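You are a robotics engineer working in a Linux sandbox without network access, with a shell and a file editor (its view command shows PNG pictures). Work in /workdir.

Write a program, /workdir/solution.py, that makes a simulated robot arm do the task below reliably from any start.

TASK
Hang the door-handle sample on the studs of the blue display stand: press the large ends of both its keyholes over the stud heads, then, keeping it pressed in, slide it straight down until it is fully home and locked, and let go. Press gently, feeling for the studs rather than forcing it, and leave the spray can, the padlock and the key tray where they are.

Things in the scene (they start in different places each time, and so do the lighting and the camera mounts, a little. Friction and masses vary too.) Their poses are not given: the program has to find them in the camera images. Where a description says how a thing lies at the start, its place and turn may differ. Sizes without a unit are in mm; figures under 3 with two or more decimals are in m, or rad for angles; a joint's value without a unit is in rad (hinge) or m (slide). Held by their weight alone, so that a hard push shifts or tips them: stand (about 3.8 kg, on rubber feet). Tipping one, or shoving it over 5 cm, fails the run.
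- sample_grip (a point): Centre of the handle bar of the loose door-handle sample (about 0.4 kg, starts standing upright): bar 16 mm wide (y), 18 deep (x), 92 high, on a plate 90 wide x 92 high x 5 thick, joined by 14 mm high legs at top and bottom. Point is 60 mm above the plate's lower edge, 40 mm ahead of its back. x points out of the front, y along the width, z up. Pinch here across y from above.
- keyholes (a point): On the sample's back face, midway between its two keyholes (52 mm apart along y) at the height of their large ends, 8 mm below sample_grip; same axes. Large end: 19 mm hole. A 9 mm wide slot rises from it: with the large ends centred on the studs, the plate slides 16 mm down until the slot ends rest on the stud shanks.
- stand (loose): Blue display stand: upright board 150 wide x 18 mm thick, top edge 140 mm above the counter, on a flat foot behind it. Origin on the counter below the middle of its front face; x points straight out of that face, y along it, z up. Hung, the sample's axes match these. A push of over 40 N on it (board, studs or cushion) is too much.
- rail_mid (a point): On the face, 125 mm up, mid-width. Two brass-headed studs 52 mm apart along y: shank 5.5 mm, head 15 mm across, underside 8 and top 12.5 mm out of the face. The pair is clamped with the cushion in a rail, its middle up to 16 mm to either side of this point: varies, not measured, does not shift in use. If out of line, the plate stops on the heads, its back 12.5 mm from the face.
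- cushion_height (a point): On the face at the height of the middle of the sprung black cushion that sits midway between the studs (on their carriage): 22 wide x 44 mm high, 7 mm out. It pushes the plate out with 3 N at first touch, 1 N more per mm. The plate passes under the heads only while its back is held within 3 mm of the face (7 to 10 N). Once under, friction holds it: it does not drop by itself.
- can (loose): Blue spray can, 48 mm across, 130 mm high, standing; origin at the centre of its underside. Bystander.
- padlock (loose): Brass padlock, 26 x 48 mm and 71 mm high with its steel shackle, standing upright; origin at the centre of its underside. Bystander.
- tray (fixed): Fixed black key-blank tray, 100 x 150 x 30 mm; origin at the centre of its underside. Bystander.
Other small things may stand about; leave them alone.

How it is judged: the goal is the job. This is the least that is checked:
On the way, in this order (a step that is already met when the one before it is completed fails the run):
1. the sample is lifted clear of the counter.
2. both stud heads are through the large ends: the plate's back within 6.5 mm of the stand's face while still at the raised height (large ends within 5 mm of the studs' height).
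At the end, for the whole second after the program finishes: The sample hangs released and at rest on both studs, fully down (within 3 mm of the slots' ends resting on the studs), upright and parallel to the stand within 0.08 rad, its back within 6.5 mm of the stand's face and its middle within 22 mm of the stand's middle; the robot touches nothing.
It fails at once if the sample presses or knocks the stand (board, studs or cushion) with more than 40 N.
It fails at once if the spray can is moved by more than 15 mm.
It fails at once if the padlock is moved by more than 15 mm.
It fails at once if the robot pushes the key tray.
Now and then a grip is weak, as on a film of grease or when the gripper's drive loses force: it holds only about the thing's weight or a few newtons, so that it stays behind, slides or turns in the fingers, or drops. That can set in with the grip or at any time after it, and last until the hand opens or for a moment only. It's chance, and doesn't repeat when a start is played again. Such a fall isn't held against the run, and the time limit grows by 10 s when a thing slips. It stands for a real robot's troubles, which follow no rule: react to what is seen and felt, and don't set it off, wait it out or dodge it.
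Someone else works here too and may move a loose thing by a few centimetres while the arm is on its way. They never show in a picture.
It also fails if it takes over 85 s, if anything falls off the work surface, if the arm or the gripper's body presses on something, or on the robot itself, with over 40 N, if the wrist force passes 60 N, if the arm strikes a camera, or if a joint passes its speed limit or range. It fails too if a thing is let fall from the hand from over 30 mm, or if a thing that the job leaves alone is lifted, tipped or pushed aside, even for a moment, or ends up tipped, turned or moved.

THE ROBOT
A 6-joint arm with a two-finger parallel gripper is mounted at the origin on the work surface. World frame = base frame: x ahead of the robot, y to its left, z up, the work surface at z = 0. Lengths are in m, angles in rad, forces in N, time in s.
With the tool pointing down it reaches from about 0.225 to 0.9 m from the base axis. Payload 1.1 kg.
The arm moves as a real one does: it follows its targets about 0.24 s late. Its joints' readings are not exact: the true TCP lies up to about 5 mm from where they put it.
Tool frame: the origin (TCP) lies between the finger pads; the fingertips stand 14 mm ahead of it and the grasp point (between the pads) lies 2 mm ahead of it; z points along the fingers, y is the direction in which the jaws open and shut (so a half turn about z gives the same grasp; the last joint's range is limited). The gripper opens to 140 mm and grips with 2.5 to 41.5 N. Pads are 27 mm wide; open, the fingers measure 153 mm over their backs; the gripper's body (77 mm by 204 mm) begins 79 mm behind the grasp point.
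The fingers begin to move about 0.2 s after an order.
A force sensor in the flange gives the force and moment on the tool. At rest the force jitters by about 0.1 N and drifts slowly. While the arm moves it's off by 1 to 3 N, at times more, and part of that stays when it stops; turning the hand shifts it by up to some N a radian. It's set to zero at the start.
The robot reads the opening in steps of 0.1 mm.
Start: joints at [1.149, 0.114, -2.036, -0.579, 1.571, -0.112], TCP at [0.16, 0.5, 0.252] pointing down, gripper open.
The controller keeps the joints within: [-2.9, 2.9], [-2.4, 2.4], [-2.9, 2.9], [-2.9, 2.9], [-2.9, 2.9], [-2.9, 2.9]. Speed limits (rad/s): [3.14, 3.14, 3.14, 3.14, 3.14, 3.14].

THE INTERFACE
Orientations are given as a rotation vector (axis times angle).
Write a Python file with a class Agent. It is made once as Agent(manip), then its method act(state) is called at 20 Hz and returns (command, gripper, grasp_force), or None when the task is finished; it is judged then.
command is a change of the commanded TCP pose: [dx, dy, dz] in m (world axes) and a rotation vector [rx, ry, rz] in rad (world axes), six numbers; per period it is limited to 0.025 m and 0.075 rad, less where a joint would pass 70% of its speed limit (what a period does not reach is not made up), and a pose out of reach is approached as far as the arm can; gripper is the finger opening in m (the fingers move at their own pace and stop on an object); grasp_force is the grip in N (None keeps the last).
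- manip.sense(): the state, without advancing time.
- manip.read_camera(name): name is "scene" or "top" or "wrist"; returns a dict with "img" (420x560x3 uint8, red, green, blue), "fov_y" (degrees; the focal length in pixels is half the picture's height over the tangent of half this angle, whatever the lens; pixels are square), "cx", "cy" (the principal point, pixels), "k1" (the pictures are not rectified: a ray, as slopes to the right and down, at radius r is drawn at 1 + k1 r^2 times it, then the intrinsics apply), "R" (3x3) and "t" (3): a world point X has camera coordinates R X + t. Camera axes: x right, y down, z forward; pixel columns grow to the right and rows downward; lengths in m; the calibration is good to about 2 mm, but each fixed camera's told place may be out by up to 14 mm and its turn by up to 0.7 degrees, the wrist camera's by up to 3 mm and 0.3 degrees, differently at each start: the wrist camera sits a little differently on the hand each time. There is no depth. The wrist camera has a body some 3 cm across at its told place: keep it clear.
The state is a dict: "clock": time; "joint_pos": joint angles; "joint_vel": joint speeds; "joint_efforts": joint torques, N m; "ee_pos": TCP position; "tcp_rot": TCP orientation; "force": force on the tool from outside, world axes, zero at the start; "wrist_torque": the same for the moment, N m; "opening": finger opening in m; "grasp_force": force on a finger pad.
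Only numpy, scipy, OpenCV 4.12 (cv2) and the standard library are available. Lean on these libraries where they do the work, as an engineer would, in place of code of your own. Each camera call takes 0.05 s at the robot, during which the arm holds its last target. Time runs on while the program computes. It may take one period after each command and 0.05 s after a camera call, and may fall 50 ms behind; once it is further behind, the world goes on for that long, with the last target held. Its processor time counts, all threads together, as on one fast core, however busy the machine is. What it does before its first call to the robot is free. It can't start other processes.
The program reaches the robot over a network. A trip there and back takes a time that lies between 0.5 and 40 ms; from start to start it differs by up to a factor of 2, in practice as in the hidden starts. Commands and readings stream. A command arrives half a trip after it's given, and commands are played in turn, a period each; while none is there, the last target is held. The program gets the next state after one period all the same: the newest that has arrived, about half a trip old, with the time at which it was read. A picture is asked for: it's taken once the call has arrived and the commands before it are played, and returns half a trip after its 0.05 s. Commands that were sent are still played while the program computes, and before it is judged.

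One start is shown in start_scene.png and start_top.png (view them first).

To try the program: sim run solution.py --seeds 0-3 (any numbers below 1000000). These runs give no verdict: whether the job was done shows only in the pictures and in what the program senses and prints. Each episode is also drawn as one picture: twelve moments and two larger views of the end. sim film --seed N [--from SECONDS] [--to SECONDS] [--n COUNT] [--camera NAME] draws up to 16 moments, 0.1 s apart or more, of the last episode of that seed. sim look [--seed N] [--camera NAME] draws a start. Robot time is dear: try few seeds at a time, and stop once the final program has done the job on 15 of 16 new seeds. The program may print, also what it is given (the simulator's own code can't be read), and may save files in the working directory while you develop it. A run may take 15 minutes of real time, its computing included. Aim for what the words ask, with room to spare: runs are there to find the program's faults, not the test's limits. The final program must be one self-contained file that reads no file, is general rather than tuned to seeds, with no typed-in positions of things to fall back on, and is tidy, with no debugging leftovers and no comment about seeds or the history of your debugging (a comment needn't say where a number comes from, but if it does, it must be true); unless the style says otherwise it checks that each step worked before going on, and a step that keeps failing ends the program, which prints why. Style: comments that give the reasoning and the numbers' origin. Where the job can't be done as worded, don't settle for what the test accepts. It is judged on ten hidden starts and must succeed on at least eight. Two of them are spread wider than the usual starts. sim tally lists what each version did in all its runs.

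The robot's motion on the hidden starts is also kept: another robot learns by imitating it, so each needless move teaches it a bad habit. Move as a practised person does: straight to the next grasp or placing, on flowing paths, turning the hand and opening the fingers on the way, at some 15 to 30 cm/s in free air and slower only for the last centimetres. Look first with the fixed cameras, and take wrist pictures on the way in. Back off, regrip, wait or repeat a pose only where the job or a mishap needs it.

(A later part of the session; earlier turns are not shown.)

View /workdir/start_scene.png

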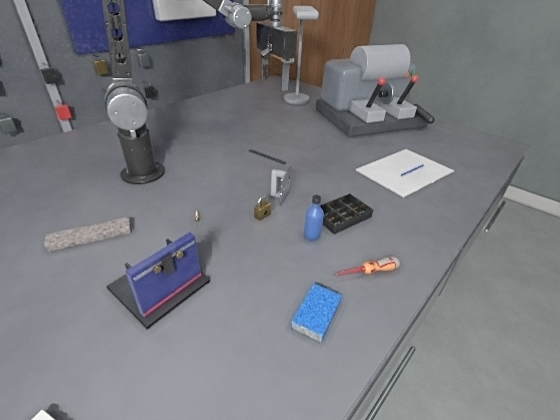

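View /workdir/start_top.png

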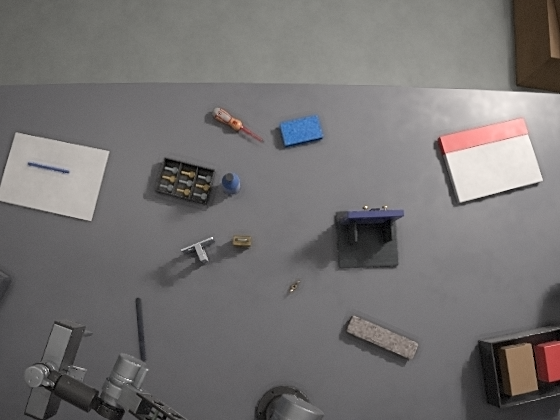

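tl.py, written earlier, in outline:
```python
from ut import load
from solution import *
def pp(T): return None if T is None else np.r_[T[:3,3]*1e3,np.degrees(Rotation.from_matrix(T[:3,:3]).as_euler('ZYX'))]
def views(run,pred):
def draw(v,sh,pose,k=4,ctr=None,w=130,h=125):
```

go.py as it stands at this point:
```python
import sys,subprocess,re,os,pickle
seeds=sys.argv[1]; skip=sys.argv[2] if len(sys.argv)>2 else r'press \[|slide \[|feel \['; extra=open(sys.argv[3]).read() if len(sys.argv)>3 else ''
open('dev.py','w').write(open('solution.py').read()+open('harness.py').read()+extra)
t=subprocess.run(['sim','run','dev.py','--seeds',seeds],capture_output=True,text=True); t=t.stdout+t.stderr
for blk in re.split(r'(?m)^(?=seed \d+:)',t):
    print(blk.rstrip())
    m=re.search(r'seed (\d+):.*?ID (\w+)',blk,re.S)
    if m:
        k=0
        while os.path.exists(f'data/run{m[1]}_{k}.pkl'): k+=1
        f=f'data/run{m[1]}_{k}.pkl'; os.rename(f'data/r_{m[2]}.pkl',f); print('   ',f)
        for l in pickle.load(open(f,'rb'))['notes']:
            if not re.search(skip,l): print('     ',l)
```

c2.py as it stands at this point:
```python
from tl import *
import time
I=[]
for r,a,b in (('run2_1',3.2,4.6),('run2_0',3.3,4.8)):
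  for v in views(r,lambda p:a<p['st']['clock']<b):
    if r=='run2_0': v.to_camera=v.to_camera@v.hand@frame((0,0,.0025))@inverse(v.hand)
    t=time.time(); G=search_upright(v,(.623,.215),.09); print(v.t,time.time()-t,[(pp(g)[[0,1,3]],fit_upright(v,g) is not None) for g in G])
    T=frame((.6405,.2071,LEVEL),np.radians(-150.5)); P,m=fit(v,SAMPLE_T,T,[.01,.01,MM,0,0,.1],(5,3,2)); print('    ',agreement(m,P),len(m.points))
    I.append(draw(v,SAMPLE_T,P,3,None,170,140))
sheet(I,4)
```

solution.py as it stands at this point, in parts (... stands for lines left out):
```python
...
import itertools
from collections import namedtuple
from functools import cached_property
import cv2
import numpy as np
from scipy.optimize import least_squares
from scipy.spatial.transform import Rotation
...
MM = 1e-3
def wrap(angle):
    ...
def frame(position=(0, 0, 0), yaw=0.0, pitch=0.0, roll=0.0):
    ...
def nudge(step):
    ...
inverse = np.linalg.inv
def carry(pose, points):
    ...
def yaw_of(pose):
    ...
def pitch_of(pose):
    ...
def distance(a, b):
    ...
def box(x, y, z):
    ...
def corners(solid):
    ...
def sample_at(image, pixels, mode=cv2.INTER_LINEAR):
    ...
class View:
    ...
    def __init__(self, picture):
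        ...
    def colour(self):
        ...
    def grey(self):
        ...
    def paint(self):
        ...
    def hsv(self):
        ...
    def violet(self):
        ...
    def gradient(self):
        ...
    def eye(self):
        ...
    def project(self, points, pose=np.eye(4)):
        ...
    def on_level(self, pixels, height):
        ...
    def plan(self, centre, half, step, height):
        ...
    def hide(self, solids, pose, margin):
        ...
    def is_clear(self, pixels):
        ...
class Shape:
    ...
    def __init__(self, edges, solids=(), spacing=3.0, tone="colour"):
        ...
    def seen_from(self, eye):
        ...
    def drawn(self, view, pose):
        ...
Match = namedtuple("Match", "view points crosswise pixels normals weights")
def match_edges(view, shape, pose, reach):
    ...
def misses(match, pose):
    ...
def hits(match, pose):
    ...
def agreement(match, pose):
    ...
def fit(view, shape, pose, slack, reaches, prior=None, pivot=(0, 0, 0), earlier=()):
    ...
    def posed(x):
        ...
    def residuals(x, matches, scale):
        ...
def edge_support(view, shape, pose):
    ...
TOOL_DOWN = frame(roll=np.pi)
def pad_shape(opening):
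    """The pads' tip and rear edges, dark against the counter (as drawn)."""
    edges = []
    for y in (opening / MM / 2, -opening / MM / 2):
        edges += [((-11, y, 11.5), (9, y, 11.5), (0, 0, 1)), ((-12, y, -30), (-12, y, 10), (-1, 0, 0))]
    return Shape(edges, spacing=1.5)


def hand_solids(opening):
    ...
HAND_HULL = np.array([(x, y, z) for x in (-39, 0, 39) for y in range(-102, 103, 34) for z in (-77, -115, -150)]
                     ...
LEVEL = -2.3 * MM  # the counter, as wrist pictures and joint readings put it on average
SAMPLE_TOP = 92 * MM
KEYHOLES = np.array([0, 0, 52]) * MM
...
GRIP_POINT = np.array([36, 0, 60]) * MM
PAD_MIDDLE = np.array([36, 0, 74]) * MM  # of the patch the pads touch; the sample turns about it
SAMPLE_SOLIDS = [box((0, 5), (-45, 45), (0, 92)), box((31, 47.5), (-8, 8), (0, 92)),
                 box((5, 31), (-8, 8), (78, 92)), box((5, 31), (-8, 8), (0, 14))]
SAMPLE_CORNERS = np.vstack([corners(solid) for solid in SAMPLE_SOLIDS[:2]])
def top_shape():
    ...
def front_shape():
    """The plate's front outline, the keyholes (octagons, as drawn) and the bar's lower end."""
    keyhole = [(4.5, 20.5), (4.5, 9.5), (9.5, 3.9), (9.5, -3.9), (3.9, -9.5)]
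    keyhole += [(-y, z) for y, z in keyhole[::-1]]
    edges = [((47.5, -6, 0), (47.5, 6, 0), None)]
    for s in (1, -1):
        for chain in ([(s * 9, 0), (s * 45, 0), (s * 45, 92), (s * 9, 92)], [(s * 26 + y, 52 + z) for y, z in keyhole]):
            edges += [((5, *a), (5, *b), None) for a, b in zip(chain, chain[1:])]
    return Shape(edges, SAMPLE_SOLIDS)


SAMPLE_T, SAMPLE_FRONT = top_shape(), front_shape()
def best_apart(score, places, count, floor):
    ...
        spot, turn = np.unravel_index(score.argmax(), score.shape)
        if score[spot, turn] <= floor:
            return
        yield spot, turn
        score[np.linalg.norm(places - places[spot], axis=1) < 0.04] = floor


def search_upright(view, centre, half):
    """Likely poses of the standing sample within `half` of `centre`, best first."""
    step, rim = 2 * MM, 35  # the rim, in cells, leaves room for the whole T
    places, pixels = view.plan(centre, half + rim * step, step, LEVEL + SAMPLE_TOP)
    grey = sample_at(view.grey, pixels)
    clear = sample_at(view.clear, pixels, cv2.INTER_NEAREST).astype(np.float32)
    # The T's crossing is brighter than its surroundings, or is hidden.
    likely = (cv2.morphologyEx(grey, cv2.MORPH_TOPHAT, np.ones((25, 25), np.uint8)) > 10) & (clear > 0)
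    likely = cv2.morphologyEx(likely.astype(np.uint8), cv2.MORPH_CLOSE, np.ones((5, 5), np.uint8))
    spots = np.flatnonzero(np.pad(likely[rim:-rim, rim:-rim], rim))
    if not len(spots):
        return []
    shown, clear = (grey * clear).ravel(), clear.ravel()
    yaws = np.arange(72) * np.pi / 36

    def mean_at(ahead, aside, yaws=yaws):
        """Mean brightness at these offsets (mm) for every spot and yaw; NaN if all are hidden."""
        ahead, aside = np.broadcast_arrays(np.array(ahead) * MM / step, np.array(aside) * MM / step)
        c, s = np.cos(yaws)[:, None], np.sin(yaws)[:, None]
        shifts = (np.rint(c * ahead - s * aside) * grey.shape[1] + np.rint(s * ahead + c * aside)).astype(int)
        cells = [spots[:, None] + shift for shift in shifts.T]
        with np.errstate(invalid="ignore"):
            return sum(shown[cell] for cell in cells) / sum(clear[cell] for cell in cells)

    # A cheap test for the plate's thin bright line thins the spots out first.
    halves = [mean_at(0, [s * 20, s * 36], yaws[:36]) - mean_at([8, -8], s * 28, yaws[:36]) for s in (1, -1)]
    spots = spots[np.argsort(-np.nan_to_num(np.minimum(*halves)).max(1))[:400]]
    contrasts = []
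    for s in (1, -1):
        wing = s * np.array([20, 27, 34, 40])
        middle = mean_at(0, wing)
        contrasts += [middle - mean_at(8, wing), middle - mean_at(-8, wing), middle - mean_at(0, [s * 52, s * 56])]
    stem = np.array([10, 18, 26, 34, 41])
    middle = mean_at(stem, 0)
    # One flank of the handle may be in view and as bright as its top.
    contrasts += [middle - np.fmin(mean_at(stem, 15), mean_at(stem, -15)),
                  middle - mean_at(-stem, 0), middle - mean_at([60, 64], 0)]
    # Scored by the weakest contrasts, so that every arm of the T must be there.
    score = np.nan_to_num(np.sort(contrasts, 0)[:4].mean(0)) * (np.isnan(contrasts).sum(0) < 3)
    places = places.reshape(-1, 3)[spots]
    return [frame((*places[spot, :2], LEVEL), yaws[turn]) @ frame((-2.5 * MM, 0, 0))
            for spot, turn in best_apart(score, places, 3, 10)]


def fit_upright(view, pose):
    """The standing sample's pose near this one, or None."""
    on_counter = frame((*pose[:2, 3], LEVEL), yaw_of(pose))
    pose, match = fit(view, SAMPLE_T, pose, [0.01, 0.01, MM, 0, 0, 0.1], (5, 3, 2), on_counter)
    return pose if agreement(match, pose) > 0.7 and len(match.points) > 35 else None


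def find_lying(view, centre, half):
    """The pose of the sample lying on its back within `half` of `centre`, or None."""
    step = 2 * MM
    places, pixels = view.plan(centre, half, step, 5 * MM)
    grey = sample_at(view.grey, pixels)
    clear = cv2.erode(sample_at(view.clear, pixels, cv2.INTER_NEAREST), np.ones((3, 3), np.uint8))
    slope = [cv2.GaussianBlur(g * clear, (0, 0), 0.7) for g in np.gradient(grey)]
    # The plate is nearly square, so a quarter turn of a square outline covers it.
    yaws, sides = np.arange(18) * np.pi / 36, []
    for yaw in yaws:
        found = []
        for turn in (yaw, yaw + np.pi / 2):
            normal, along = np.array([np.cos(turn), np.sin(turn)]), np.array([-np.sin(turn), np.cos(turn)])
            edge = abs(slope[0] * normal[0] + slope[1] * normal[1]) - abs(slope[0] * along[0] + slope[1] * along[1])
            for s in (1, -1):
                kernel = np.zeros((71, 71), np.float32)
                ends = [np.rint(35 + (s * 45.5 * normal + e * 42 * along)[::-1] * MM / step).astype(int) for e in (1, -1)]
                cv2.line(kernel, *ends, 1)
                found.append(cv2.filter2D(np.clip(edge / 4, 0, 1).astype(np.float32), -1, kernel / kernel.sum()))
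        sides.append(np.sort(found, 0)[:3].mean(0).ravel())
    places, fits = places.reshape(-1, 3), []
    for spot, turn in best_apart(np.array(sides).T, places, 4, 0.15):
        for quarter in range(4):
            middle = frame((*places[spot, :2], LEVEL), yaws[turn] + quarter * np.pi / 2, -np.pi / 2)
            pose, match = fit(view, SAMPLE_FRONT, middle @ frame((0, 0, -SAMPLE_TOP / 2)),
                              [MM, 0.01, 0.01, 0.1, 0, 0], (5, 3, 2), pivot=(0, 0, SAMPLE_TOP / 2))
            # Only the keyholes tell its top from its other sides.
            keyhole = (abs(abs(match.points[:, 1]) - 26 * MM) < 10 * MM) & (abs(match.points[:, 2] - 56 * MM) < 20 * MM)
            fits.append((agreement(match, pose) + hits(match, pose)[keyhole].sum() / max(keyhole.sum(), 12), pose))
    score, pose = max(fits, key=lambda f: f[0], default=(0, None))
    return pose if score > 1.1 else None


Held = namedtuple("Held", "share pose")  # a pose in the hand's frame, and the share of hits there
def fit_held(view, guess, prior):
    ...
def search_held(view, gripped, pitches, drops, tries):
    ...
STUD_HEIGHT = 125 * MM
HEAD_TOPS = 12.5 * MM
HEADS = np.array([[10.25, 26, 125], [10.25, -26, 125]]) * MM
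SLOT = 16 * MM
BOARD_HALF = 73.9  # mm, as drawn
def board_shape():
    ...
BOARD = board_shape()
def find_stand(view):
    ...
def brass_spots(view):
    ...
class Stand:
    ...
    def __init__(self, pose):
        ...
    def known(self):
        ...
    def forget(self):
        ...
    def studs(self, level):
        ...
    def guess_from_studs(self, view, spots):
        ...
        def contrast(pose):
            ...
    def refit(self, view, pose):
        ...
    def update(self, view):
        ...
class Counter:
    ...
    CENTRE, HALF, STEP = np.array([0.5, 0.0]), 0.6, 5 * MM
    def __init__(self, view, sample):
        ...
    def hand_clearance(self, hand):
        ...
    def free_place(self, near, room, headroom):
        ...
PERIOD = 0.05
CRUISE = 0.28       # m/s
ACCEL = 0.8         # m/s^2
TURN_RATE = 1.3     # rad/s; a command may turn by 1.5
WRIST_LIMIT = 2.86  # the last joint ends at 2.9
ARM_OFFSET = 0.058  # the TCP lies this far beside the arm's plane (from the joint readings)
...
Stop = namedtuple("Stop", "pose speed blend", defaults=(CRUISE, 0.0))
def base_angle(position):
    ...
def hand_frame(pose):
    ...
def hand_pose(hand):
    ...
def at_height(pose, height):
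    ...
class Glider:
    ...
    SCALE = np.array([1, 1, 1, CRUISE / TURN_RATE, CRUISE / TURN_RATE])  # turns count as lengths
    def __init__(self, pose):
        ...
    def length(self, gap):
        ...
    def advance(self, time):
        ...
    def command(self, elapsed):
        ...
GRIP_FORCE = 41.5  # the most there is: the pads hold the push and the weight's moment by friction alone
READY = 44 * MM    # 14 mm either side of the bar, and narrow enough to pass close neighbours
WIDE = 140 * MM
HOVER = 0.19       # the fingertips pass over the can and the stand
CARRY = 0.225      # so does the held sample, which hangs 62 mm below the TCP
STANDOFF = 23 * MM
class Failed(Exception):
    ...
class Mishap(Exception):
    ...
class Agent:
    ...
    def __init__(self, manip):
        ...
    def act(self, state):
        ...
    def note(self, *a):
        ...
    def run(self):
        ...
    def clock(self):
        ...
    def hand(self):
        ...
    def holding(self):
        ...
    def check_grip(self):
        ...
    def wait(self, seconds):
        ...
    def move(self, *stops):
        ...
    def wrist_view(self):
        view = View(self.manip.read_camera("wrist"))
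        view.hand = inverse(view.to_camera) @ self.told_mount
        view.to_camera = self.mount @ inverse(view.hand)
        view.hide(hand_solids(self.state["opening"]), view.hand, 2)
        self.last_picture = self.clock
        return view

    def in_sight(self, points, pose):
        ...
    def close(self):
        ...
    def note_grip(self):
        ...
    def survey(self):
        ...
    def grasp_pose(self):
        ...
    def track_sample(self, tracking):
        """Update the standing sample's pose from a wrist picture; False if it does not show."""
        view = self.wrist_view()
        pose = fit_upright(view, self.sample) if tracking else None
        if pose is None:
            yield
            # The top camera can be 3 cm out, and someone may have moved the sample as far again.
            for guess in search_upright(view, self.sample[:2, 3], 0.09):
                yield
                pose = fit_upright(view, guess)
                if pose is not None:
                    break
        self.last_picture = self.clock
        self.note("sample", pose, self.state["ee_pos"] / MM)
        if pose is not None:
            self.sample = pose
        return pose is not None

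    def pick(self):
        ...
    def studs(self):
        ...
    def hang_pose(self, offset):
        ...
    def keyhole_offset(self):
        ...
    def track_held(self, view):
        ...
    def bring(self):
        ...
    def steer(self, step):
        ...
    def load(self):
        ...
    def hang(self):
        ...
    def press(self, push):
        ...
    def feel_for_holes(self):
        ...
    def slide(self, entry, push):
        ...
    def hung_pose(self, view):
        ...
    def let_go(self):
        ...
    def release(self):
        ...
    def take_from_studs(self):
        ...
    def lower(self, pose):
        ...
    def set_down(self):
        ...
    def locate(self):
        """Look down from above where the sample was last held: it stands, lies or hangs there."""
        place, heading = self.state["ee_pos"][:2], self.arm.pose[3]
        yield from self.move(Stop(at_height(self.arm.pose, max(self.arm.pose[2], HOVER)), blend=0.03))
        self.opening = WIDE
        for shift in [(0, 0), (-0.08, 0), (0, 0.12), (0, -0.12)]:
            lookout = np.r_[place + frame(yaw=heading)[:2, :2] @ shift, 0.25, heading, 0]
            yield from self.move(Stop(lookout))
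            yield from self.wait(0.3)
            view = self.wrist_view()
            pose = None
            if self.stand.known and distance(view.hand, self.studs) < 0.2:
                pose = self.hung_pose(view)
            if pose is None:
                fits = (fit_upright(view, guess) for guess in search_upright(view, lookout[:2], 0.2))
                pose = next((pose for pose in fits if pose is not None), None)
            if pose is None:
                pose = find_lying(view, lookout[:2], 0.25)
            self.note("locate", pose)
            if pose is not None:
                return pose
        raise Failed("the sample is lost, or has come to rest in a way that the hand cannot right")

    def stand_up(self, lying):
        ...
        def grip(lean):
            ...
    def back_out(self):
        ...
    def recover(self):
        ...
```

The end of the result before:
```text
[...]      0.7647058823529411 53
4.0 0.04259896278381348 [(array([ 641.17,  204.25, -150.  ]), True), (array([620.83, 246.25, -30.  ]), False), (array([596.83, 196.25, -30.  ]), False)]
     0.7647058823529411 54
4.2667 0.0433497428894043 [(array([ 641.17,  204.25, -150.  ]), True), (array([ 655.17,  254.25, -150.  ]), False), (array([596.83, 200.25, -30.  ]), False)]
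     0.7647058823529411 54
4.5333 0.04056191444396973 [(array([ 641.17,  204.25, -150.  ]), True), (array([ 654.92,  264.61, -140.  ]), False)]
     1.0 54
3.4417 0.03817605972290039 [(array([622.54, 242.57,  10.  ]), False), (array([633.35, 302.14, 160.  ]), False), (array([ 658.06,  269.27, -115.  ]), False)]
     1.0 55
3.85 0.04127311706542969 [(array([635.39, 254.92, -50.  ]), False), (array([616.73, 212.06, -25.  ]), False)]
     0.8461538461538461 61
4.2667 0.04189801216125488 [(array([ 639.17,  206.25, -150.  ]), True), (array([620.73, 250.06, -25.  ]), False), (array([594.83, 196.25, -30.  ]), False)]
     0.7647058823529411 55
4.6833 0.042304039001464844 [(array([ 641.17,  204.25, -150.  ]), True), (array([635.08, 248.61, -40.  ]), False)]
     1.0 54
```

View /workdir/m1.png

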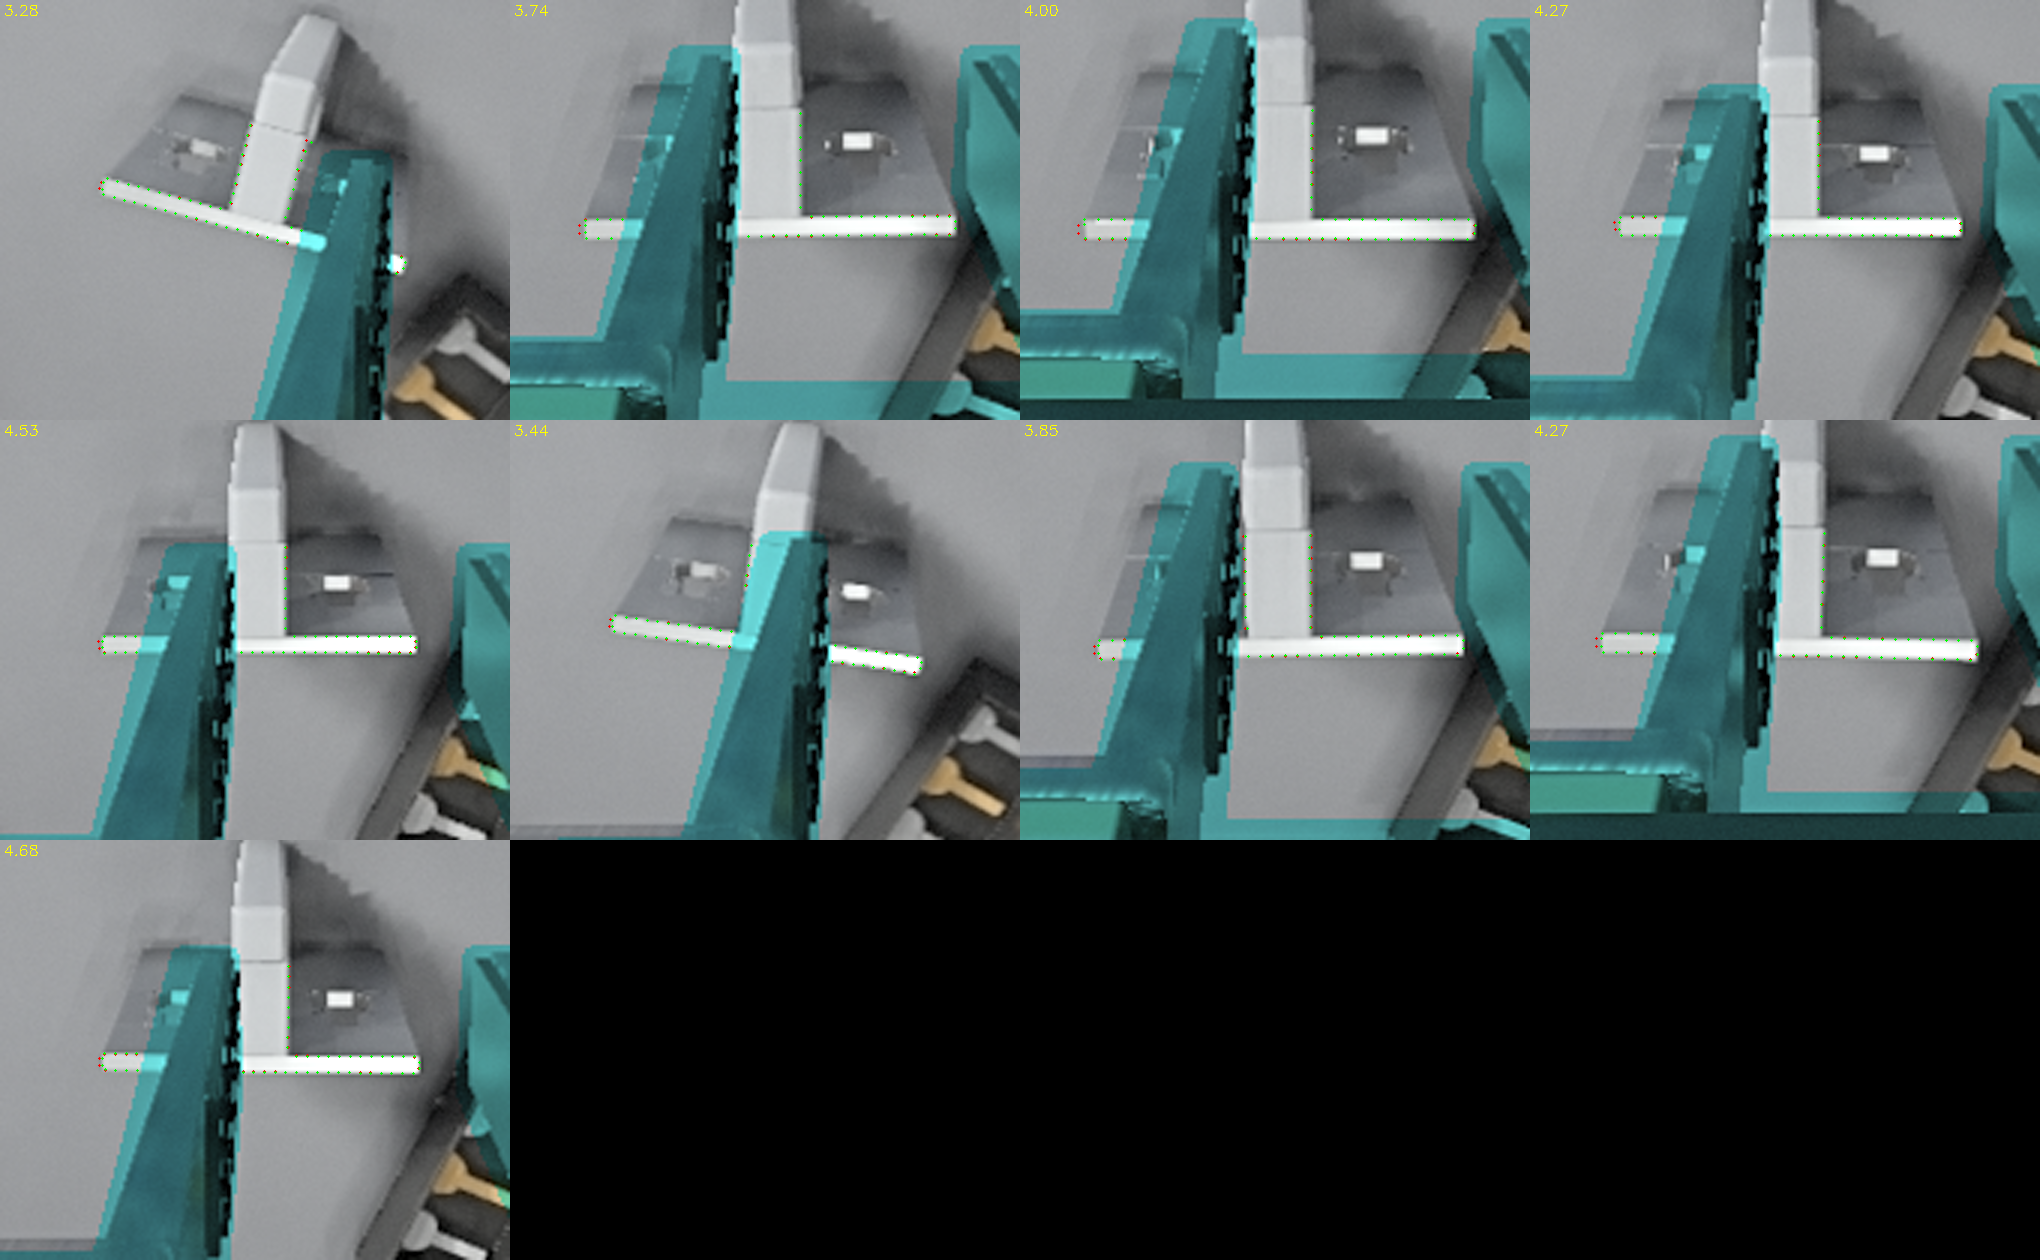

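```bash
cd /workdir; cat > c3.py <<'E'
from tl import *
import tl,ut
I=[]
for r in [f'run{s}_0' for s in range(8)]+['run2_1','run6_1','run8_1']:
    d=ut.load(r)
    if r.endswith('0'):
        for p in d['pics'][2:]: p['mount']=p['mount']@frame((0,0,.0025))
    tl.load=lambda n:d
    V=views(r,lambda p:p['phase']=='bring'); o=[]
    for v in V[-3:]:
        G=v.p['held'].copy(); b=carry(G,GRIP_POINT); G=frame((b[0],0,.002 if r.endswith('1') else .006))@TOOL_DOWN@frame(-GRIP_POINT)
        P=v.hand@search_held(v,G,np.arange(-.16,.03,.02),[0],2).pose; Q=inverse(v.hand)@P
        Q=frame((Q[0,3],0,Q[2,3]))@TOOL_DOWN@frame(pitch=pitch_of(TOOL_DOWN@Q)); P=v.hand@Q
        m=match_edges(v,SAMPLE_FRONT,P,3); e=misses(m,P)*np.sign(m.normals[:,0]); y,z=m.points[:,1]*1e3,m.points[:,2]*1e3
        o.append([np.median(e[k&(m.weights>0)]) if (k&(m.weights>0)).any() else np.nan for k in (y>44.9,abs(y-35.5)<.1,abs(y-30.5)<.1,abs(y-21.5)<.1,abs(y-16.5)<.1)])
    print(r,np.median(o,0))
    I.append(draw(v,SAMPLE_FRONT,P,7,(250,292),70,75))
sheet(I,4)
E
python3 c3.py
```

View /workdir/m1.png

```text
run0_0 [ 0.02 -1.26 -1.47 -0.48   nan]
run1_0 [-0.61 -0.94 -1.27 -0.49   nan]
run2_0 [-0.52 -1.48 -1.73 -0.84   nan]
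run3_0 [-1.18 -1.57 -2.39 -1.28   nan]
run4_0 [-1.11 -1.34   nan   nan   nan]
run5_0 [ 0.08 -0.09   nan   nan   nan]
run6_0 [-2.12 -3.1    nan -1.98   nan]
run7_0 [-1.1  -2.44 -2.19 -1.26   nan]
run2_1 [-1.81 -2.53   nan -1.41   nan]
run6_1 [-2.06 -2.9    nan -1.58   nan]
run8_1 [-1.92   nan   nan -2.45   nan]
```

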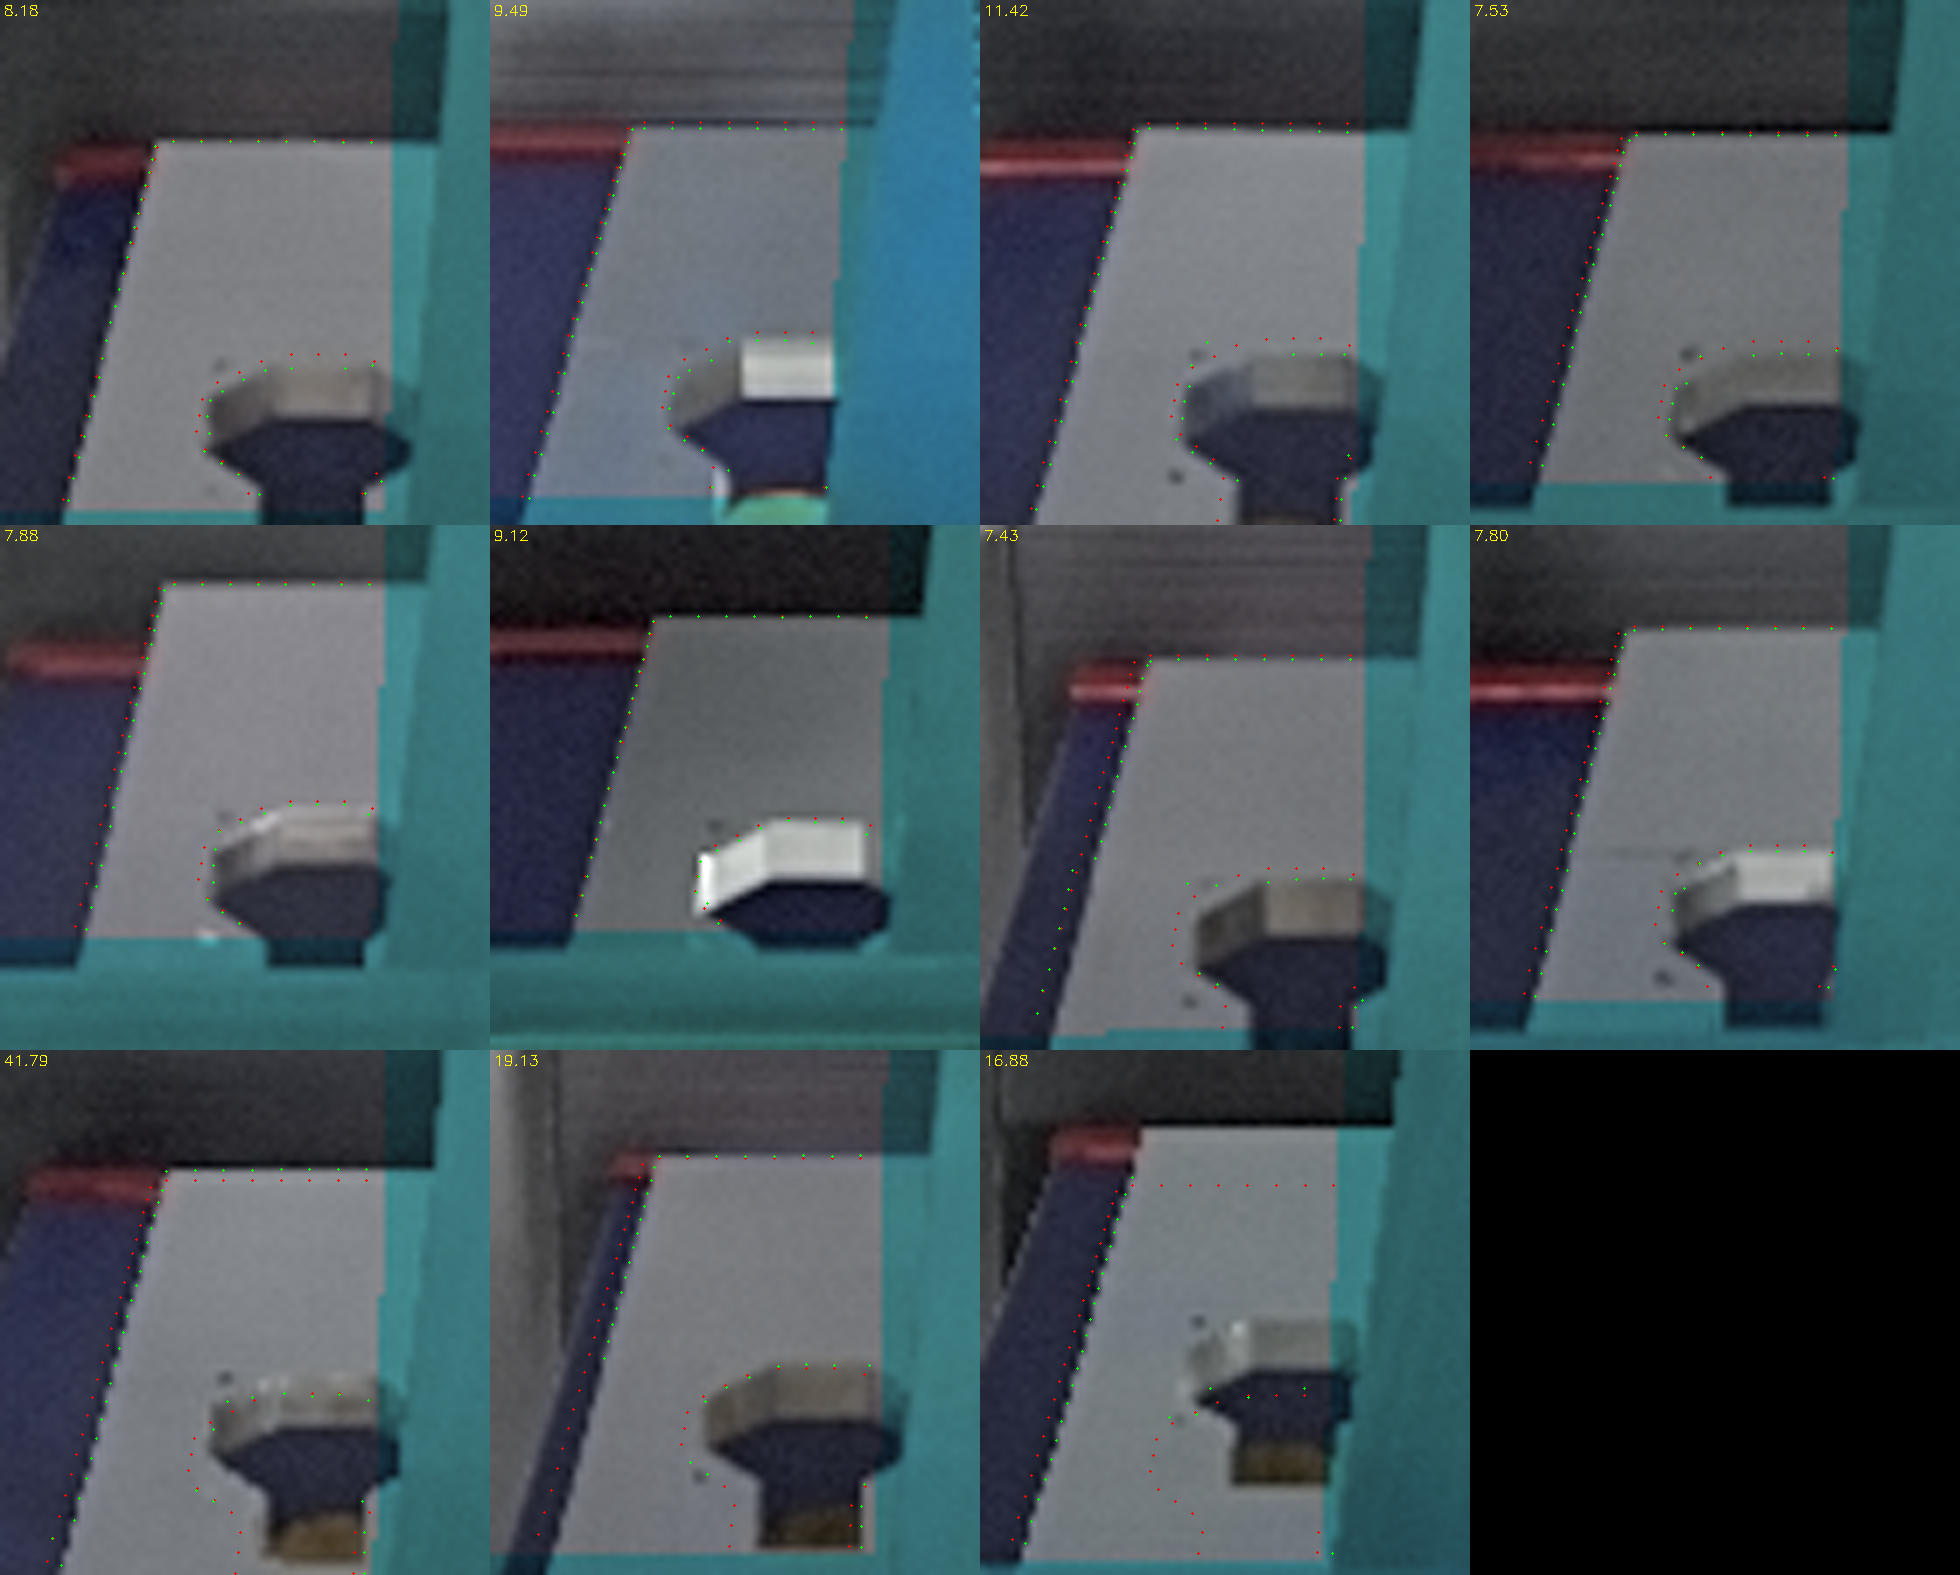

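```bash
cd /workdir; python3 - <<'E'
s=open('solution.py').read()
def R(a,b,n=1):
    global s
    assert s.count(a)>=1,a
    s=s.replace(a,b)
R('''    for y in (opening / MM / 2, -opening / MM / 2):
        edges += [((-11, y, 11.5), (9, y, 11.5), (0, 0, 1))''','''    for y in (opening / MM / 2, -opening / MM / 2 - 1.5):  # one pad is studded, its outline set back
        edges += [((-11, y, 13.2), (9, y, 13.2), (0, 0, 1))''')
R('keyhole = [(4.5, 20.5), (4.5, 9.5), (9.5, 3.9), (9.5, -3.9), (3.9, -9.5)]','keyhole = [(4.2, 20), (4.2, 9), (9.2, 3.8), (9.2, -3.8), (3.8, -9.3)]')
R('''def search_upright(view, centre, half):
    """Likely poses of the standing sample within `half` of `centre`, best first."""''','''def search_upright(view, centre, half, yaw=None):
    """Likely poses of the standing sample within `half` of `centre` (and near `yaw`), best first."""''')
a=s.index("    # The T's crossing is brighter"); b=s.index('    def mean_at(')
s=s[:a]+'''    if yaw is None:
        yaws = np.arange(72) * np.pi / 36
        # Too many to try everywhere, so only where it is brighter than all around.
        likely = (cv2.morphologyEx(grey, cv2.MORPH_TOPHAT, np.ones((25, 25), np.uint8)) > 10) & (clear > 0)
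    else:
        yaws, likely = yaw + np.arange(-2, 3) * np.pi / 36, np.ones(grey.shape, bool)
    spots = np.flatnonzero(np.pad(likely[rim:-rim, rim:-rim], rim))
    if not len(spots):
        return []
    shown, clear = (grey * clear).ravel(), clear.ravel()

'''+s[b:]
R('''    # A cheap test for the plate's thin bright line thins the spots out first.
    halves = [mean_at(0, [s * 20, s * 36], yaws[:36]) - mean_at([8, -8], s * 28, yaws[:36]) for s in (1, -1)]
    spots = spots[np.argsort(-np.nan_to_num(np.minimum(*halves)).max(1))[:400]]
''','''    if yaw is None:
        # A cheap test for the plate's thin bright line thins the spots out further.
        halves = [mean_at(0, [s * 20, s * 36], yaws[:36]) - mean_at([8, -8], s * 28, yaws[:36]) for s in (1, -1)]
        spots = spots[np.argsort(-np.nan_to_num(np.minimum(*halves)).max(1))[:500]]
''')
R('(np.isnan(contrasts).sum(0) < 3)','(np.isnan(contrasts).sum(0) < 4)')
R('[0.01, 0.01, MM, 0, 0, 0.1], (5, 3, 2), on_counter)','[0.01, 0.01, MM, 0, 0, 0.1], (6, 3, 2), on_counter)')
R('agreement(match, pose) > 0.7 and len','agreement(match, pose) > 0.62 and len')
a=s.index('''        if pose is None:
            yield
            # The top camera'''); b=s.index('        self.last_picture = self.clock\n        self.note("sample"')
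s=s[:a]+'''        # The top camera can be 3 cm out, and someone may have moved the sample as far again.
        for yaw in (yaw_of(self.sample), None):
            if pose is None:
                yield
                pose = find_upright(view, self.sample[:2, 3], 0.08, yaw)
'''+s[b:]
R('''                fits = (fit_upright(view, guess) for guess in search_upright(view, lookout[:2], 0.2))
                pose = next((pose for pose in fits if pose is not None), None)
''','''                pose = find_upright(view, lookout[:2], 0.2)
''')
R('''def find_lying(''','''def find_upright(view, centre, half, yaw=None):
    fits = (fit_upright(view, guess) for guess in search_upright(view, centre, half, yaw))
    return next((pose for pose in fits if pose is not None), None)


def find_lying(''')
open('solution.py','w').write(s)
E
sed -i 's/search_upright(v,(.623,.215),.09)/search_upright(v,(.623,.215),.08,-2.62)/' c2.py; python3 c2.py | grep -v '^   '
cat > tw.py <<'E'
import os
WEAK=eval(open('/workdir/weak.txt').read())  # phase, delay, duration, force
def tweak(s,r):
    ph,delay,dur,f=WEAK
    if not hasattr(s,'t0') and s.phase.startswith(ph): s.t0=s.clock+delay
    if hasattr(s,'t0') and not hasattr(s,'over') and s.clock>=s.t0:
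        if s.clock>s.t0+dur or r[1]>0: s.over=1
        else: return r[0],r[1],f
    return r
E
echo "('bring',0,99,3)" > weak.txt; python3 go.py 7 'press \[|slide \[|feel \[' tw.py;  echo "('bring',1.3,99,3)" > weak.txt; python3 go.py 5 'press \[|slide \[|feel \[' tw.py
```

```text
3.2833 0.057494401931762695 [(array([ 639.05,  204.43, -145.11]), True), (array([ 655.05,  296.43, -145.11]), False), (array([ 675.35,  253.85, -160.11]), False)]
3.7417 0.040627241134643555 [(array([ 615.05,  248.43, -145.11]), False), (array([ 645.17,  200.25, -150.11]), False), (array([ 654.92,  246.6 , -140.11]), False)]
4.0 0.04304862022399902 [(array([ 643.17,  202.25, -150.11]), False), (array([ 612.92,  246.6 , -140.11]), False), (array([ 591.27,  206.05, -155.11]), False)]
4.2667 0.04355978965759277 [(array([ 639.17,  212.25, -150.11]), True), (array([ 613.05,  254.43, -145.11]), False), (array([ 652.92,  258.6 , -140.11]), False)]
4.5333 0.04231977462768555 [(array([ 642.92,  212.6 , -140.11]), True), (array([ 613.35,  263.85, -160.11]), False), (array([ 654.92,  264.6 , -140.11]), False)]
3.4417 0.03831815719604492 [(array([ 639.17,  210.25, -150.11]), True), (array([ 643.05,  252.43, -145.11]), False), (array([ 655.05,  294.43, -145.11]), False)]
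3.85 0.04160141944885254 [(array([ 641.17,  208.25, -150.11]), True), (array([ 613.35,  263.85, -160.11]), False), (array([ 652.92,  252.6 , -140.11]), False)]
4.2667 0.04213738441467285 [(array([ 643.17,  204.25, -150.11]), True), (array([ 608.92,  250.6 , -140.11]), False), (array([ 651.27,  248.05, -155.11]), False)]
4.6833 0.04308605194091797 [(array([ 644.92,  214.6 , -140.11]), True), (array([ 611.05,  258.43, -145.11]), False), (array([ 659.05,  258.43, -145.11]), False)]

seed 7: stopped at 76.42 s: the program stopped with an error, or used up its computing time (76.42 s, 0.19 s of it while the program computed)
  peaks (forces smoothed over 0.04 s; joint_speed as a share of its limit): {'wrist_N': 43.5, 'joint_speed': 0.69}
  printed:
    /workdir/dev.py:1326: UserWarning: Gimbal lock detected. Setting third angle to zero since it is not possible to uniquely determine all angles.
      line=' '.join(str(_pp(x)) for x in (s.state['clock'],*a)); s.notes.append(line)
    Traceback (most recent call last):
      File "/workdir/dev.py", line 1340, in act
        pickle.dump(dict(log=s.log,pics=s.tap.pics,notes=s.notes),open(f'/workdir/data/r_{h}.pkl','wb')); r=None
        ~~~~~~~~~~~^^^^^^^^^^^^^^^^^^^^^^^^^^^^^^^^^^^^^^^^^^^^^^^^^^^^^^^^^^^^^^^^^^^^^^^^^^^^^^^^^^^^^
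    OSError: [Errno 27] File too large
    5.2 s: the sample has shifted out of place in the fingers
    24.6 s: the fingers missed the bar
    41.5 s: the sample is not where it was seen
    58.1 s: the sample is not where it was seen
    74.8 s: the sample is not where it was seen
    Stopping: five grips in a row went wrong
    ID 510bf93c
seed 7 drawn, picture: /workdir/pics/film_41_7.png
1 run
    data/run7_1.pkl

seed 5: ran (68.38 s, 0.44 s of it while the program computed)
  peaks (forces smoothed over 0.04 s; joint_speed as a share of its limit): {'wrist_N': 25.05, 'joint_speed': 0.63}
  printed:
    /workdir/dev.py:1326: UserWarning: Gimbal lock detected. Setting third angle to zero since it is not possible to uniquely determine all angles.
      line=' '.join(str(_pp(x)) for x in (s.state['clock'],*a)); s.notes.append(line)
    5.8 s: the sample has shifted out of place in the fingers
    32.2 s: the fingers slide down the bar
    37.0 s: the sample has shifted out of place in the fingers
    54.9 s: the fingers slide down the bar
    59.6 s: the sample has shifted out of place in the fingers
    Stopping: five grips in a row went wrong
    ID 6671268e
seed 5 drawn, picture: /workdir/pics/film_42_5.png
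1 run
    data/run5_1.pkl
      0.0 mount [ 1.98  1.44  2.24 -0.    0.    0.  ] True
      0.0 top [602.41 353.35  -2.3  165.     0.     0.  ] [ 556.14 -219.35    0.     -8.22    0.      0.  ]
      0.0 >> pick
      1.925 sample [598.76 356.28  -2.3  163.81   0.     0.  ] [535.56 374.58 195.06]
      2.175 sample [598.83 355.8   -2.16 163.8    0.     0.  ] [561.68 365.43 190.42]
      2.4417 sample [598.84 355.98  -2.38 163.83   0.     0.  ] [569.35 364.59 172.51]
      2.7083 sample [598.58 355.76  -2.44 163.95   0.     0.  ] [568.18 364.28 127.86]
      3.475 closed 0.0158 41.4977
      3.475 >> bring
      3.975 held 0.9811 [ 0.02  0.41  0.38  0.11 -0.43 -0.  ]
      4.4417 held 0.9245 [-0.03  0.36  0.23 -0.1  -0.29  0.  ]
      4.9 held 0.6914 [ -0.16  -0.16  -0.26  -0.65 -12.09   0.12]
      5.3583 held 0.3774 [-0.06  0.49  0.2  -0.28  0.62 -0.  ]
      5.8167 held 0.3125 [ -0.19   0.37   0.51   0.35 -10.86  -0.06]
      5.8167 >> recover/set_down
      6.1833 set_down 0.8151 [ -1.52  -0.09  -8.98  -0.49 -42.67   0.32]
      6.55 >> recover/set_down/lower
      9.9 >> recover/set_down/lower/let_go
      10.15 >> recover/back_out
      10.8 >> recover/locate
      12.25 locate [558.64 282.5   -2.4   65.59 -90.     0.  ]
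      12.25 >> recover/stand_up
      14.8917 closed 0.0158 41.498
      17.1417 >> recover/stand_up/lower
      19.4417 >> recover/stand_up/lower/let_go
      19.6917 >> recover/stand_up/back_out
      20.3417 >> recover/locate
      22.6917 locate [522.8  284.87  -2.34  22.44   0.     0.  ]
      22.6917 >> pick
      23.1667 sample [522.75 284.78  -2.33  22.62   0.     0.  ] [579.59 309.05 228.14]
      23.4167 sample [522.39 284.93  -2.23  22.6    0.     0.  ] [557.26 299.38 199.81]
      23.675 sample [522.36 284.73  -2.19  22.86   0.     0.  ] [548.39 295.63 166.93]
      23.9333 sample [522.04 284.68  -2.52  22.65   0.     0.  ] [547.32 295.17 121.25]
      24.7 closed 0.0157 41.5004
      24.7 >> bring
      25.2 held 1.0 [-0.31  0.19  0.04 -0.09  0.13 -0.  ]
      25.6667 held 0.9886 [-0.34  0.15  0.15 -0.15  0.15 -0.  ]
      26.1333 held 0.9886 [-0.14  0.34  0.14  0.2   0.15  0.  ]
      26.6 held 0.9773 [-0.33  0.14  0.1  -0.19 -0.03  0.  ]
      27.0583 held 0.9659 [-0.3   0.13 -0.1  -0.11  0.14 -0.  ]
      27.1667 stand False [ 556.14 -219.35    0.     -8.22    0.      0.  ] 0.0 [  2.35 164.    94.61]
      27.3167 held 0.9773 [-0.1   0.29  0.01  0.12  0.17  0.  ]
      27.425 stand False [ 556.14 -219.35    0.     -8.22    0.      0.  ] 0.0 [ 16.97 123.73  90.42]
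      27.575 held 0.9886 [-0.21  0.31  0.01  0.09  0.08  0.  ]
      27.6917 stand True [ 555.29 -222.75    0.16   -8.57   -0.01    0.  ] -14.2975 [ 20.93 129.54  88.95]
      27.8417 held 0.9886 [-0.23  0.3   0.01  0.07  0.08  0.  ]
      27.9583 stand True [ 555.3  -222.69    0.27   -8.6    -0.01    0.  ] -14.3406 [ 21.5  120.69  88.69]
      28.1083 held 0.9886 [-0.26  0.29  0.03  0.03  0.06  0.  ]
      28.225 stand True [ 555.25 -222.64    0.29   -8.56   -0.01   -0.  ] -14.3779 [22.47 80.72 87.34]
      28.575 held 0.7841 [-0.15  0.27  0.26 -0.03  0.03 -0.  ]
      28.6917 stand True [ 554.98 -223.03   -0.18   -8.54   -0.02    0.  ] -14.2222 [22.31 -8.94 71.8 ]
      29.0417 held 0.9773 [-0.24  0.18  0.34 -0.24 -0.05  0.  ]
      29.15 stand True [ 554.98 -223.03   -0.19   -8.56   -0.02    0.  ] -14.2207 [15.4  -9.07  8.14]
      29.2 held 1.0 [-0.23  0.29  0.23 -0.14 -0.02  0.  ]
      29.3083 stand True [ 555.01 -222.94   -0.09   -8.56   -0.01    0.  ] -14.2505 [15.19 -6.42  1.27]
      29.3083 >> hang/press
      30.3583 >> hang/slide
      32.1583 >> recover/let_go
      32.4083 >> recover/locate
      34.0083 hung [-0.   -1.01 13.54  0.03  0.    0.  ] 0.4231
      34.0083 locate [ 574.62 -251.74   -1.89    1.69    0.      0.  ]
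      34.0083 >> pick
      34.3833 sample [ 574.6  -251.94   -1.89    1.72    0.      0.  ] [ 576.39 -251.    239.56]
      34.6333 sample [ 573.64 -251.77   -1.9     2.11    0.      0.  ] [ 591.88 -253.56  206.73]
      34.9 sample [ 572.82 -251.68   -1.99    2.23    0.      0.  ] [ 600.13 -255.22  166.72]
      35.1667 sample [ 571.74 -251.95   -2.05    2.11    0.      0.  ] [ 601.13 -255.31  120.6 ]
      35.8333 closed 0.0158 40.7839
      35.8333 >> bring
      36.3333 held 0.3191 [-0.08  0.22  0.18 -0.06 -0.52  0.  ]
      36.5917 held 0.2872 [ 0.2   0.49 -0.44 -0.97  1.02 -0.01]
      36.7 stand False [ 555.01 -222.94   -0.09   -8.56   -0.01    0.  ] -14.2505 [ 22.32 -16.18  45.56]
      36.85 held 0.2826 [-0.09  0.46  0.06 -0.39  0.36 -0.  ]
      36.9583 stand False [ 555.01 -222.94   -0.09   -8.56   -0.01    0.  ] -14.2505 [ 21.16 -39.95  96.16]
      36.9583 >> recover/set_down
      37.2583 set_down 0.8676 [-0.26  0.82  0.7  -0.57 11.13 -0.11]
      37.475 >> recover/set_down/lower
      40.425 >> recover/set_down/lower/let_go
      40.675 >> recover/back_out
      41.325 >> recover/locate
      42.825 locate [ 453.97 -441.     -2.23  -19.68    0.      0.  ]
      42.825 >> pick
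      43.2083 sample [ 453.95 -441.06   -2.27  -19.67    0.      0.  ] [ 460.31 -456.08  239.69]
      43.4583 sample [ 454.1  -440.9    -2.06  -19.62    0.      0.  ] [ 472.37 -456.78  205.59]
      43.725 sample [ 454.04 -440.68   -2.42  -19.67    0.      0.  ] [ 477.94 -457.15  164.77]
      43.9833 sample [ 453.99 -440.49   -2.63  -19.61    0.      0.  ] [ 478.86 -457.18  119.26]
      44.6917 closed 0.0159 40.8084
      44.6917 >> bring
      45.1417 held 1.0 [-0.13  1.05  0.46 -1.41  0.92 -0.01]
      45.6 held 0.9677 [-0.17  1.04  0.61 -1.48  0.89 -0.01]
      45.8667 held 0.9677 [-0.19  1.02  0.67 -1.5   0.86 -0.01]
      45.9833 stand False [ 555.01 -222.94   -0.09   -8.56   -0.01    0.  ] -14.2505 [ -38.13 -186.05  115.21]
      46.1333 held 0.9516 [-0.12  1.08  0.6  -1.56  0.93 -0.01]
      46.25 stand False [ 555.01 -222.94   -0.09   -8.56   -0.01    0.  ] -14.2505 [  -3.43 -147.27  105.33]
      46.4 held 0.9516 [-0.16  1.11  0.61 -1.53  0.87 -0.01]
      46.5167 stand False [ 555.01 -222.94   -0.09   -8.56   -0.01    0.  ] -14.2505 [  17.39 -124.57   91.24]
      46.6667 held 0.9516 [-0.07  1.19  0.75 -1.84  1.   -0.02]
      46.775 stand False [ 555.01 -222.94   -0.09   -8.56   -0.01    0.  ] -14.2505 [  21.43 -120.67   89.58]
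      46.925 held 0.9516 [-0.08  1.11  0.67 -1.64  0.96 -0.01]
      47.0333 stand False [ 555.01 -222.94   -0.09   -8.56   -0.01    0.  ] -14.2505 [  22.22 -120.8    89.5 ]
      47.1833 held 0.9516 [-0.07  1.16  0.68 -1.69  0.99 -0.01]
      47.2917 stand False [ 555.01 -222.94   -0.09   -8.56   -0.01    0.  ] -14.2505 [  22.67 -125.81   88.78]
      47.4417 held 0.8387 [-0.11  1.04  0.56 -1.49  0.95 -0.01]
      47.55 stand False [ 555.01 -222.94   -0.09   -8.56   -0.01    0.  ] -14.2505 [  22.21 -145.43   88.52]
      47.7 held 0.9355 [-0.13  1.1   0.67 -1.55  0.9  -0.01]
      47.8167 stand False [ 555.01 -222.94   -0.09   -8.56   -0.01    0.  ] -14.2505 [  21.98 -149.7    88.86]
      47.9667 held 0.9355 [-0.13  1.1   0.64 -1.58  0.91 -0.01]
      48.0833 stand False [ 555.01 -222.94   -0.09   -8.56   -0.01    0.  ] -14.2505 [  22.1  -149.83   88.89]
      48.2333 held 0.9355 [-0.11  1.12  0.65 -1.58  0.93 -0.01]
      48.35 stand False [ 555.01 -222.94   -0.09   -8.56   -0.01    0.  ] -14.2505 [  22.28 -157.54   89.07]
      48.5 held 0.9677 [-0.19  1.06  0.6  -1.45  0.84 -0.01]
      48.6167 stand False [ 555.01 -222.94   -0.09   -8.56   -0.01    0.  ] -14.2505 [  21.86 -176.33   88.55]
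      48.7667 held 0.9677 [-0.18  1.06  0.59 -1.47  0.86 -0.01]
      48.875 stand True [ 544.07 -232.7    -0.03   -8.49    0.     -0.  ] -3.3912 [  31.05 -179.38   88.81]
      49.025 held 0.9677 [-0.18  1.04  0.63 -1.47  0.85 -0.01]
      49.1333 stand True [ 544.1  -232.76    0.     -8.51   -0.     -0.  ] -3.2724 [  30.44 -174.1    88.01]
      49.2833 held 0.9516 [-0.15  1.05  0.62 -1.53  0.92 -0.01]
      49.3917 stand False [ 544.1  -232.76    0.     -8.51   -0.     -0.  ] -3.2724 [  28.95 -135.35   87.37]
      49.5417 held 0.9032 [-0.12  1.1   0.61 -1.6   0.9  -0.01]
      49.6583 stand True [ 545.48 -221.19   -0.15   -8.53    0.01   -0.  ] -14.4969 [ 26.65 -85.23  86.35]
      49.8083 held 0.9194 [-0.2   1.25  0.5  -1.55  0.78 -0.01]
      49.925 stand True [ 545.28 -220.82   -0.48   -8.58    0.01    0.  ] -14.6821 [ 24.1  -74.26  85.84]
      50.075 held 0.8871 [-0.22  1.13  0.65 -1.6   0.73 -0.01]
      50.1917 stand True [ 545.31 -220.91   -0.37   -8.55    0.01    0.  ] -14.6408 [  23.21 -114.04   87.61]
      50.3417 held 0.9032 [-0.12  1.05  0.62 -1.53  0.91 -0.01]
      50.4583 stand True [ 545.43 -221.05   -0.16   -8.53    0.02    0.  ] -14.5895 [  21.9  -169.41   88.58]
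      50.6083 held 0.9677 [-0.19  1.05  0.62 -1.45  0.85 -0.01]
      50.7167 stand True [ 545.49 -221.1    -0.09   -8.51    0.02    0.  ] -14.7738 [  21.11 -180.85   88.58]
      50.8667 held 0.9677 [-0.19  1.03  0.61 -1.48  0.85 -0.01]
      50.975 stand True [ 545.53 -221.16   -0.04   -8.51    0.02    0.  ] -14.7397 [  21.57 -145.3    87.75]
      51.125 held 0.8548 [-0.13  1.07  0.3  -1.34  0.96 -0.01]
      51.2333 stand True [ 545.54 -221.18   -0.02   -8.52    0.02    0.  ] -14.7274 [ 22.41 -90.22  86.42]
      51.5833 held 0.9516 [-0.15  1.2   0.36 -1.61  0.86 -0.01]
      51.7 stand True [ 545.52 -221.03   -0.15   -8.47    0.01   -0.  ] -14.8431 [21.41 -4.43 65.03]
      52.05 held 1.0 [-0.23  1.21  0.55 -1.5   0.69 -0.01]
      52.1667 stand True [ 545.44 -220.81   -0.33   -8.45    0.02   -0.  ] -14.9851 [15.43 -3.16  3.83]
      52.2167 held 1.0 [-0.3   1.08  0.71 -1.61  0.54 -0.01]
      52.3333 stand True [ 545.28 -220.58   -0.57   -8.41    0.04    0.  ] -15.0809 [15.77 -4.93  0.92]
      52.3333 >> hang/press
      53.3333 >> hang/slide
      54.8833 >> recover/let_go
      55.1333 >> recover/locate
      56.7333 hung [-0.   -1.14 12.73 -0.56  0.    0.  ] 0.5385
      56.7333 locate [ 563.42 -250.11   -1.94   -5.82    0.      0.  ]
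      56.7333 >> pick
      57.1083 sample [ 563.4  -249.81   -1.92   -5.79    0.      0.  ] [ 569.74 -251.5   240.03]
      57.3583 sample [ 562.38 -249.29   -1.95   -5.4     0.      0.  ] [ 582.82 -255.4   205.74]
      57.6167 sample [ 561.7  -248.79   -1.93   -5.55    0.      0.  ] [ 589.58 -257.52  166.11]
      57.875 sample [ 560.59 -248.89   -2.01   -5.55    0.      0.  ] [ 590.27 -257.42  120.23]
      58.5417 closed 0.0158 40.7029
      58.5417 >> bring
      58.9917 held 0.413 [-0.04 -0.14 -0.07 -0.71  1.13 -0.01]
      59.2583 held 0.3488 [-0.12  0.2   0.26 -0.13  2.82 -0.  ]
      59.375 stand False [ 545.28 -220.58   -0.57   -8.41    0.04    0.  ] -15.0809 [ 19.54 -14.89  34.57]
      59.525 held 0.266 [-0.05  0.16 -0.08 -0.17 -0.39  0.  ]
      59.6417 stand False [ 545.28 -220.58   -0.57   -8.41    0.04    0.  ] -15.0809 [ 19.17 -34.22  91.6 ]
      59.6417 >> recover/set_down
      59.9417 set_down 0.5634 [ 0.02 -0.2  -0.12 -0.34  9.54 -0.05]
      60.2583 >> recover/set_down/lower
      64.6083 >> recover/set_down/lower/let_go
      64.8583 >> recover/back_out
      65.5083 >> recover/locate
      66.9583 locate [ 447.25 -436.87   -2.3   -22.39    0.      0.  ]
      66.9583 >> 
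Traceback (most recent call last):
  File "/workdir/go.py", line 12, in <module>
    for l in pickle.load(open(f,'rb'))['notes']:
             ~~~~~~~~~~~^^^^^^^^^^^^^^
_pickle.UnpicklingError: pickle data was truncated
```

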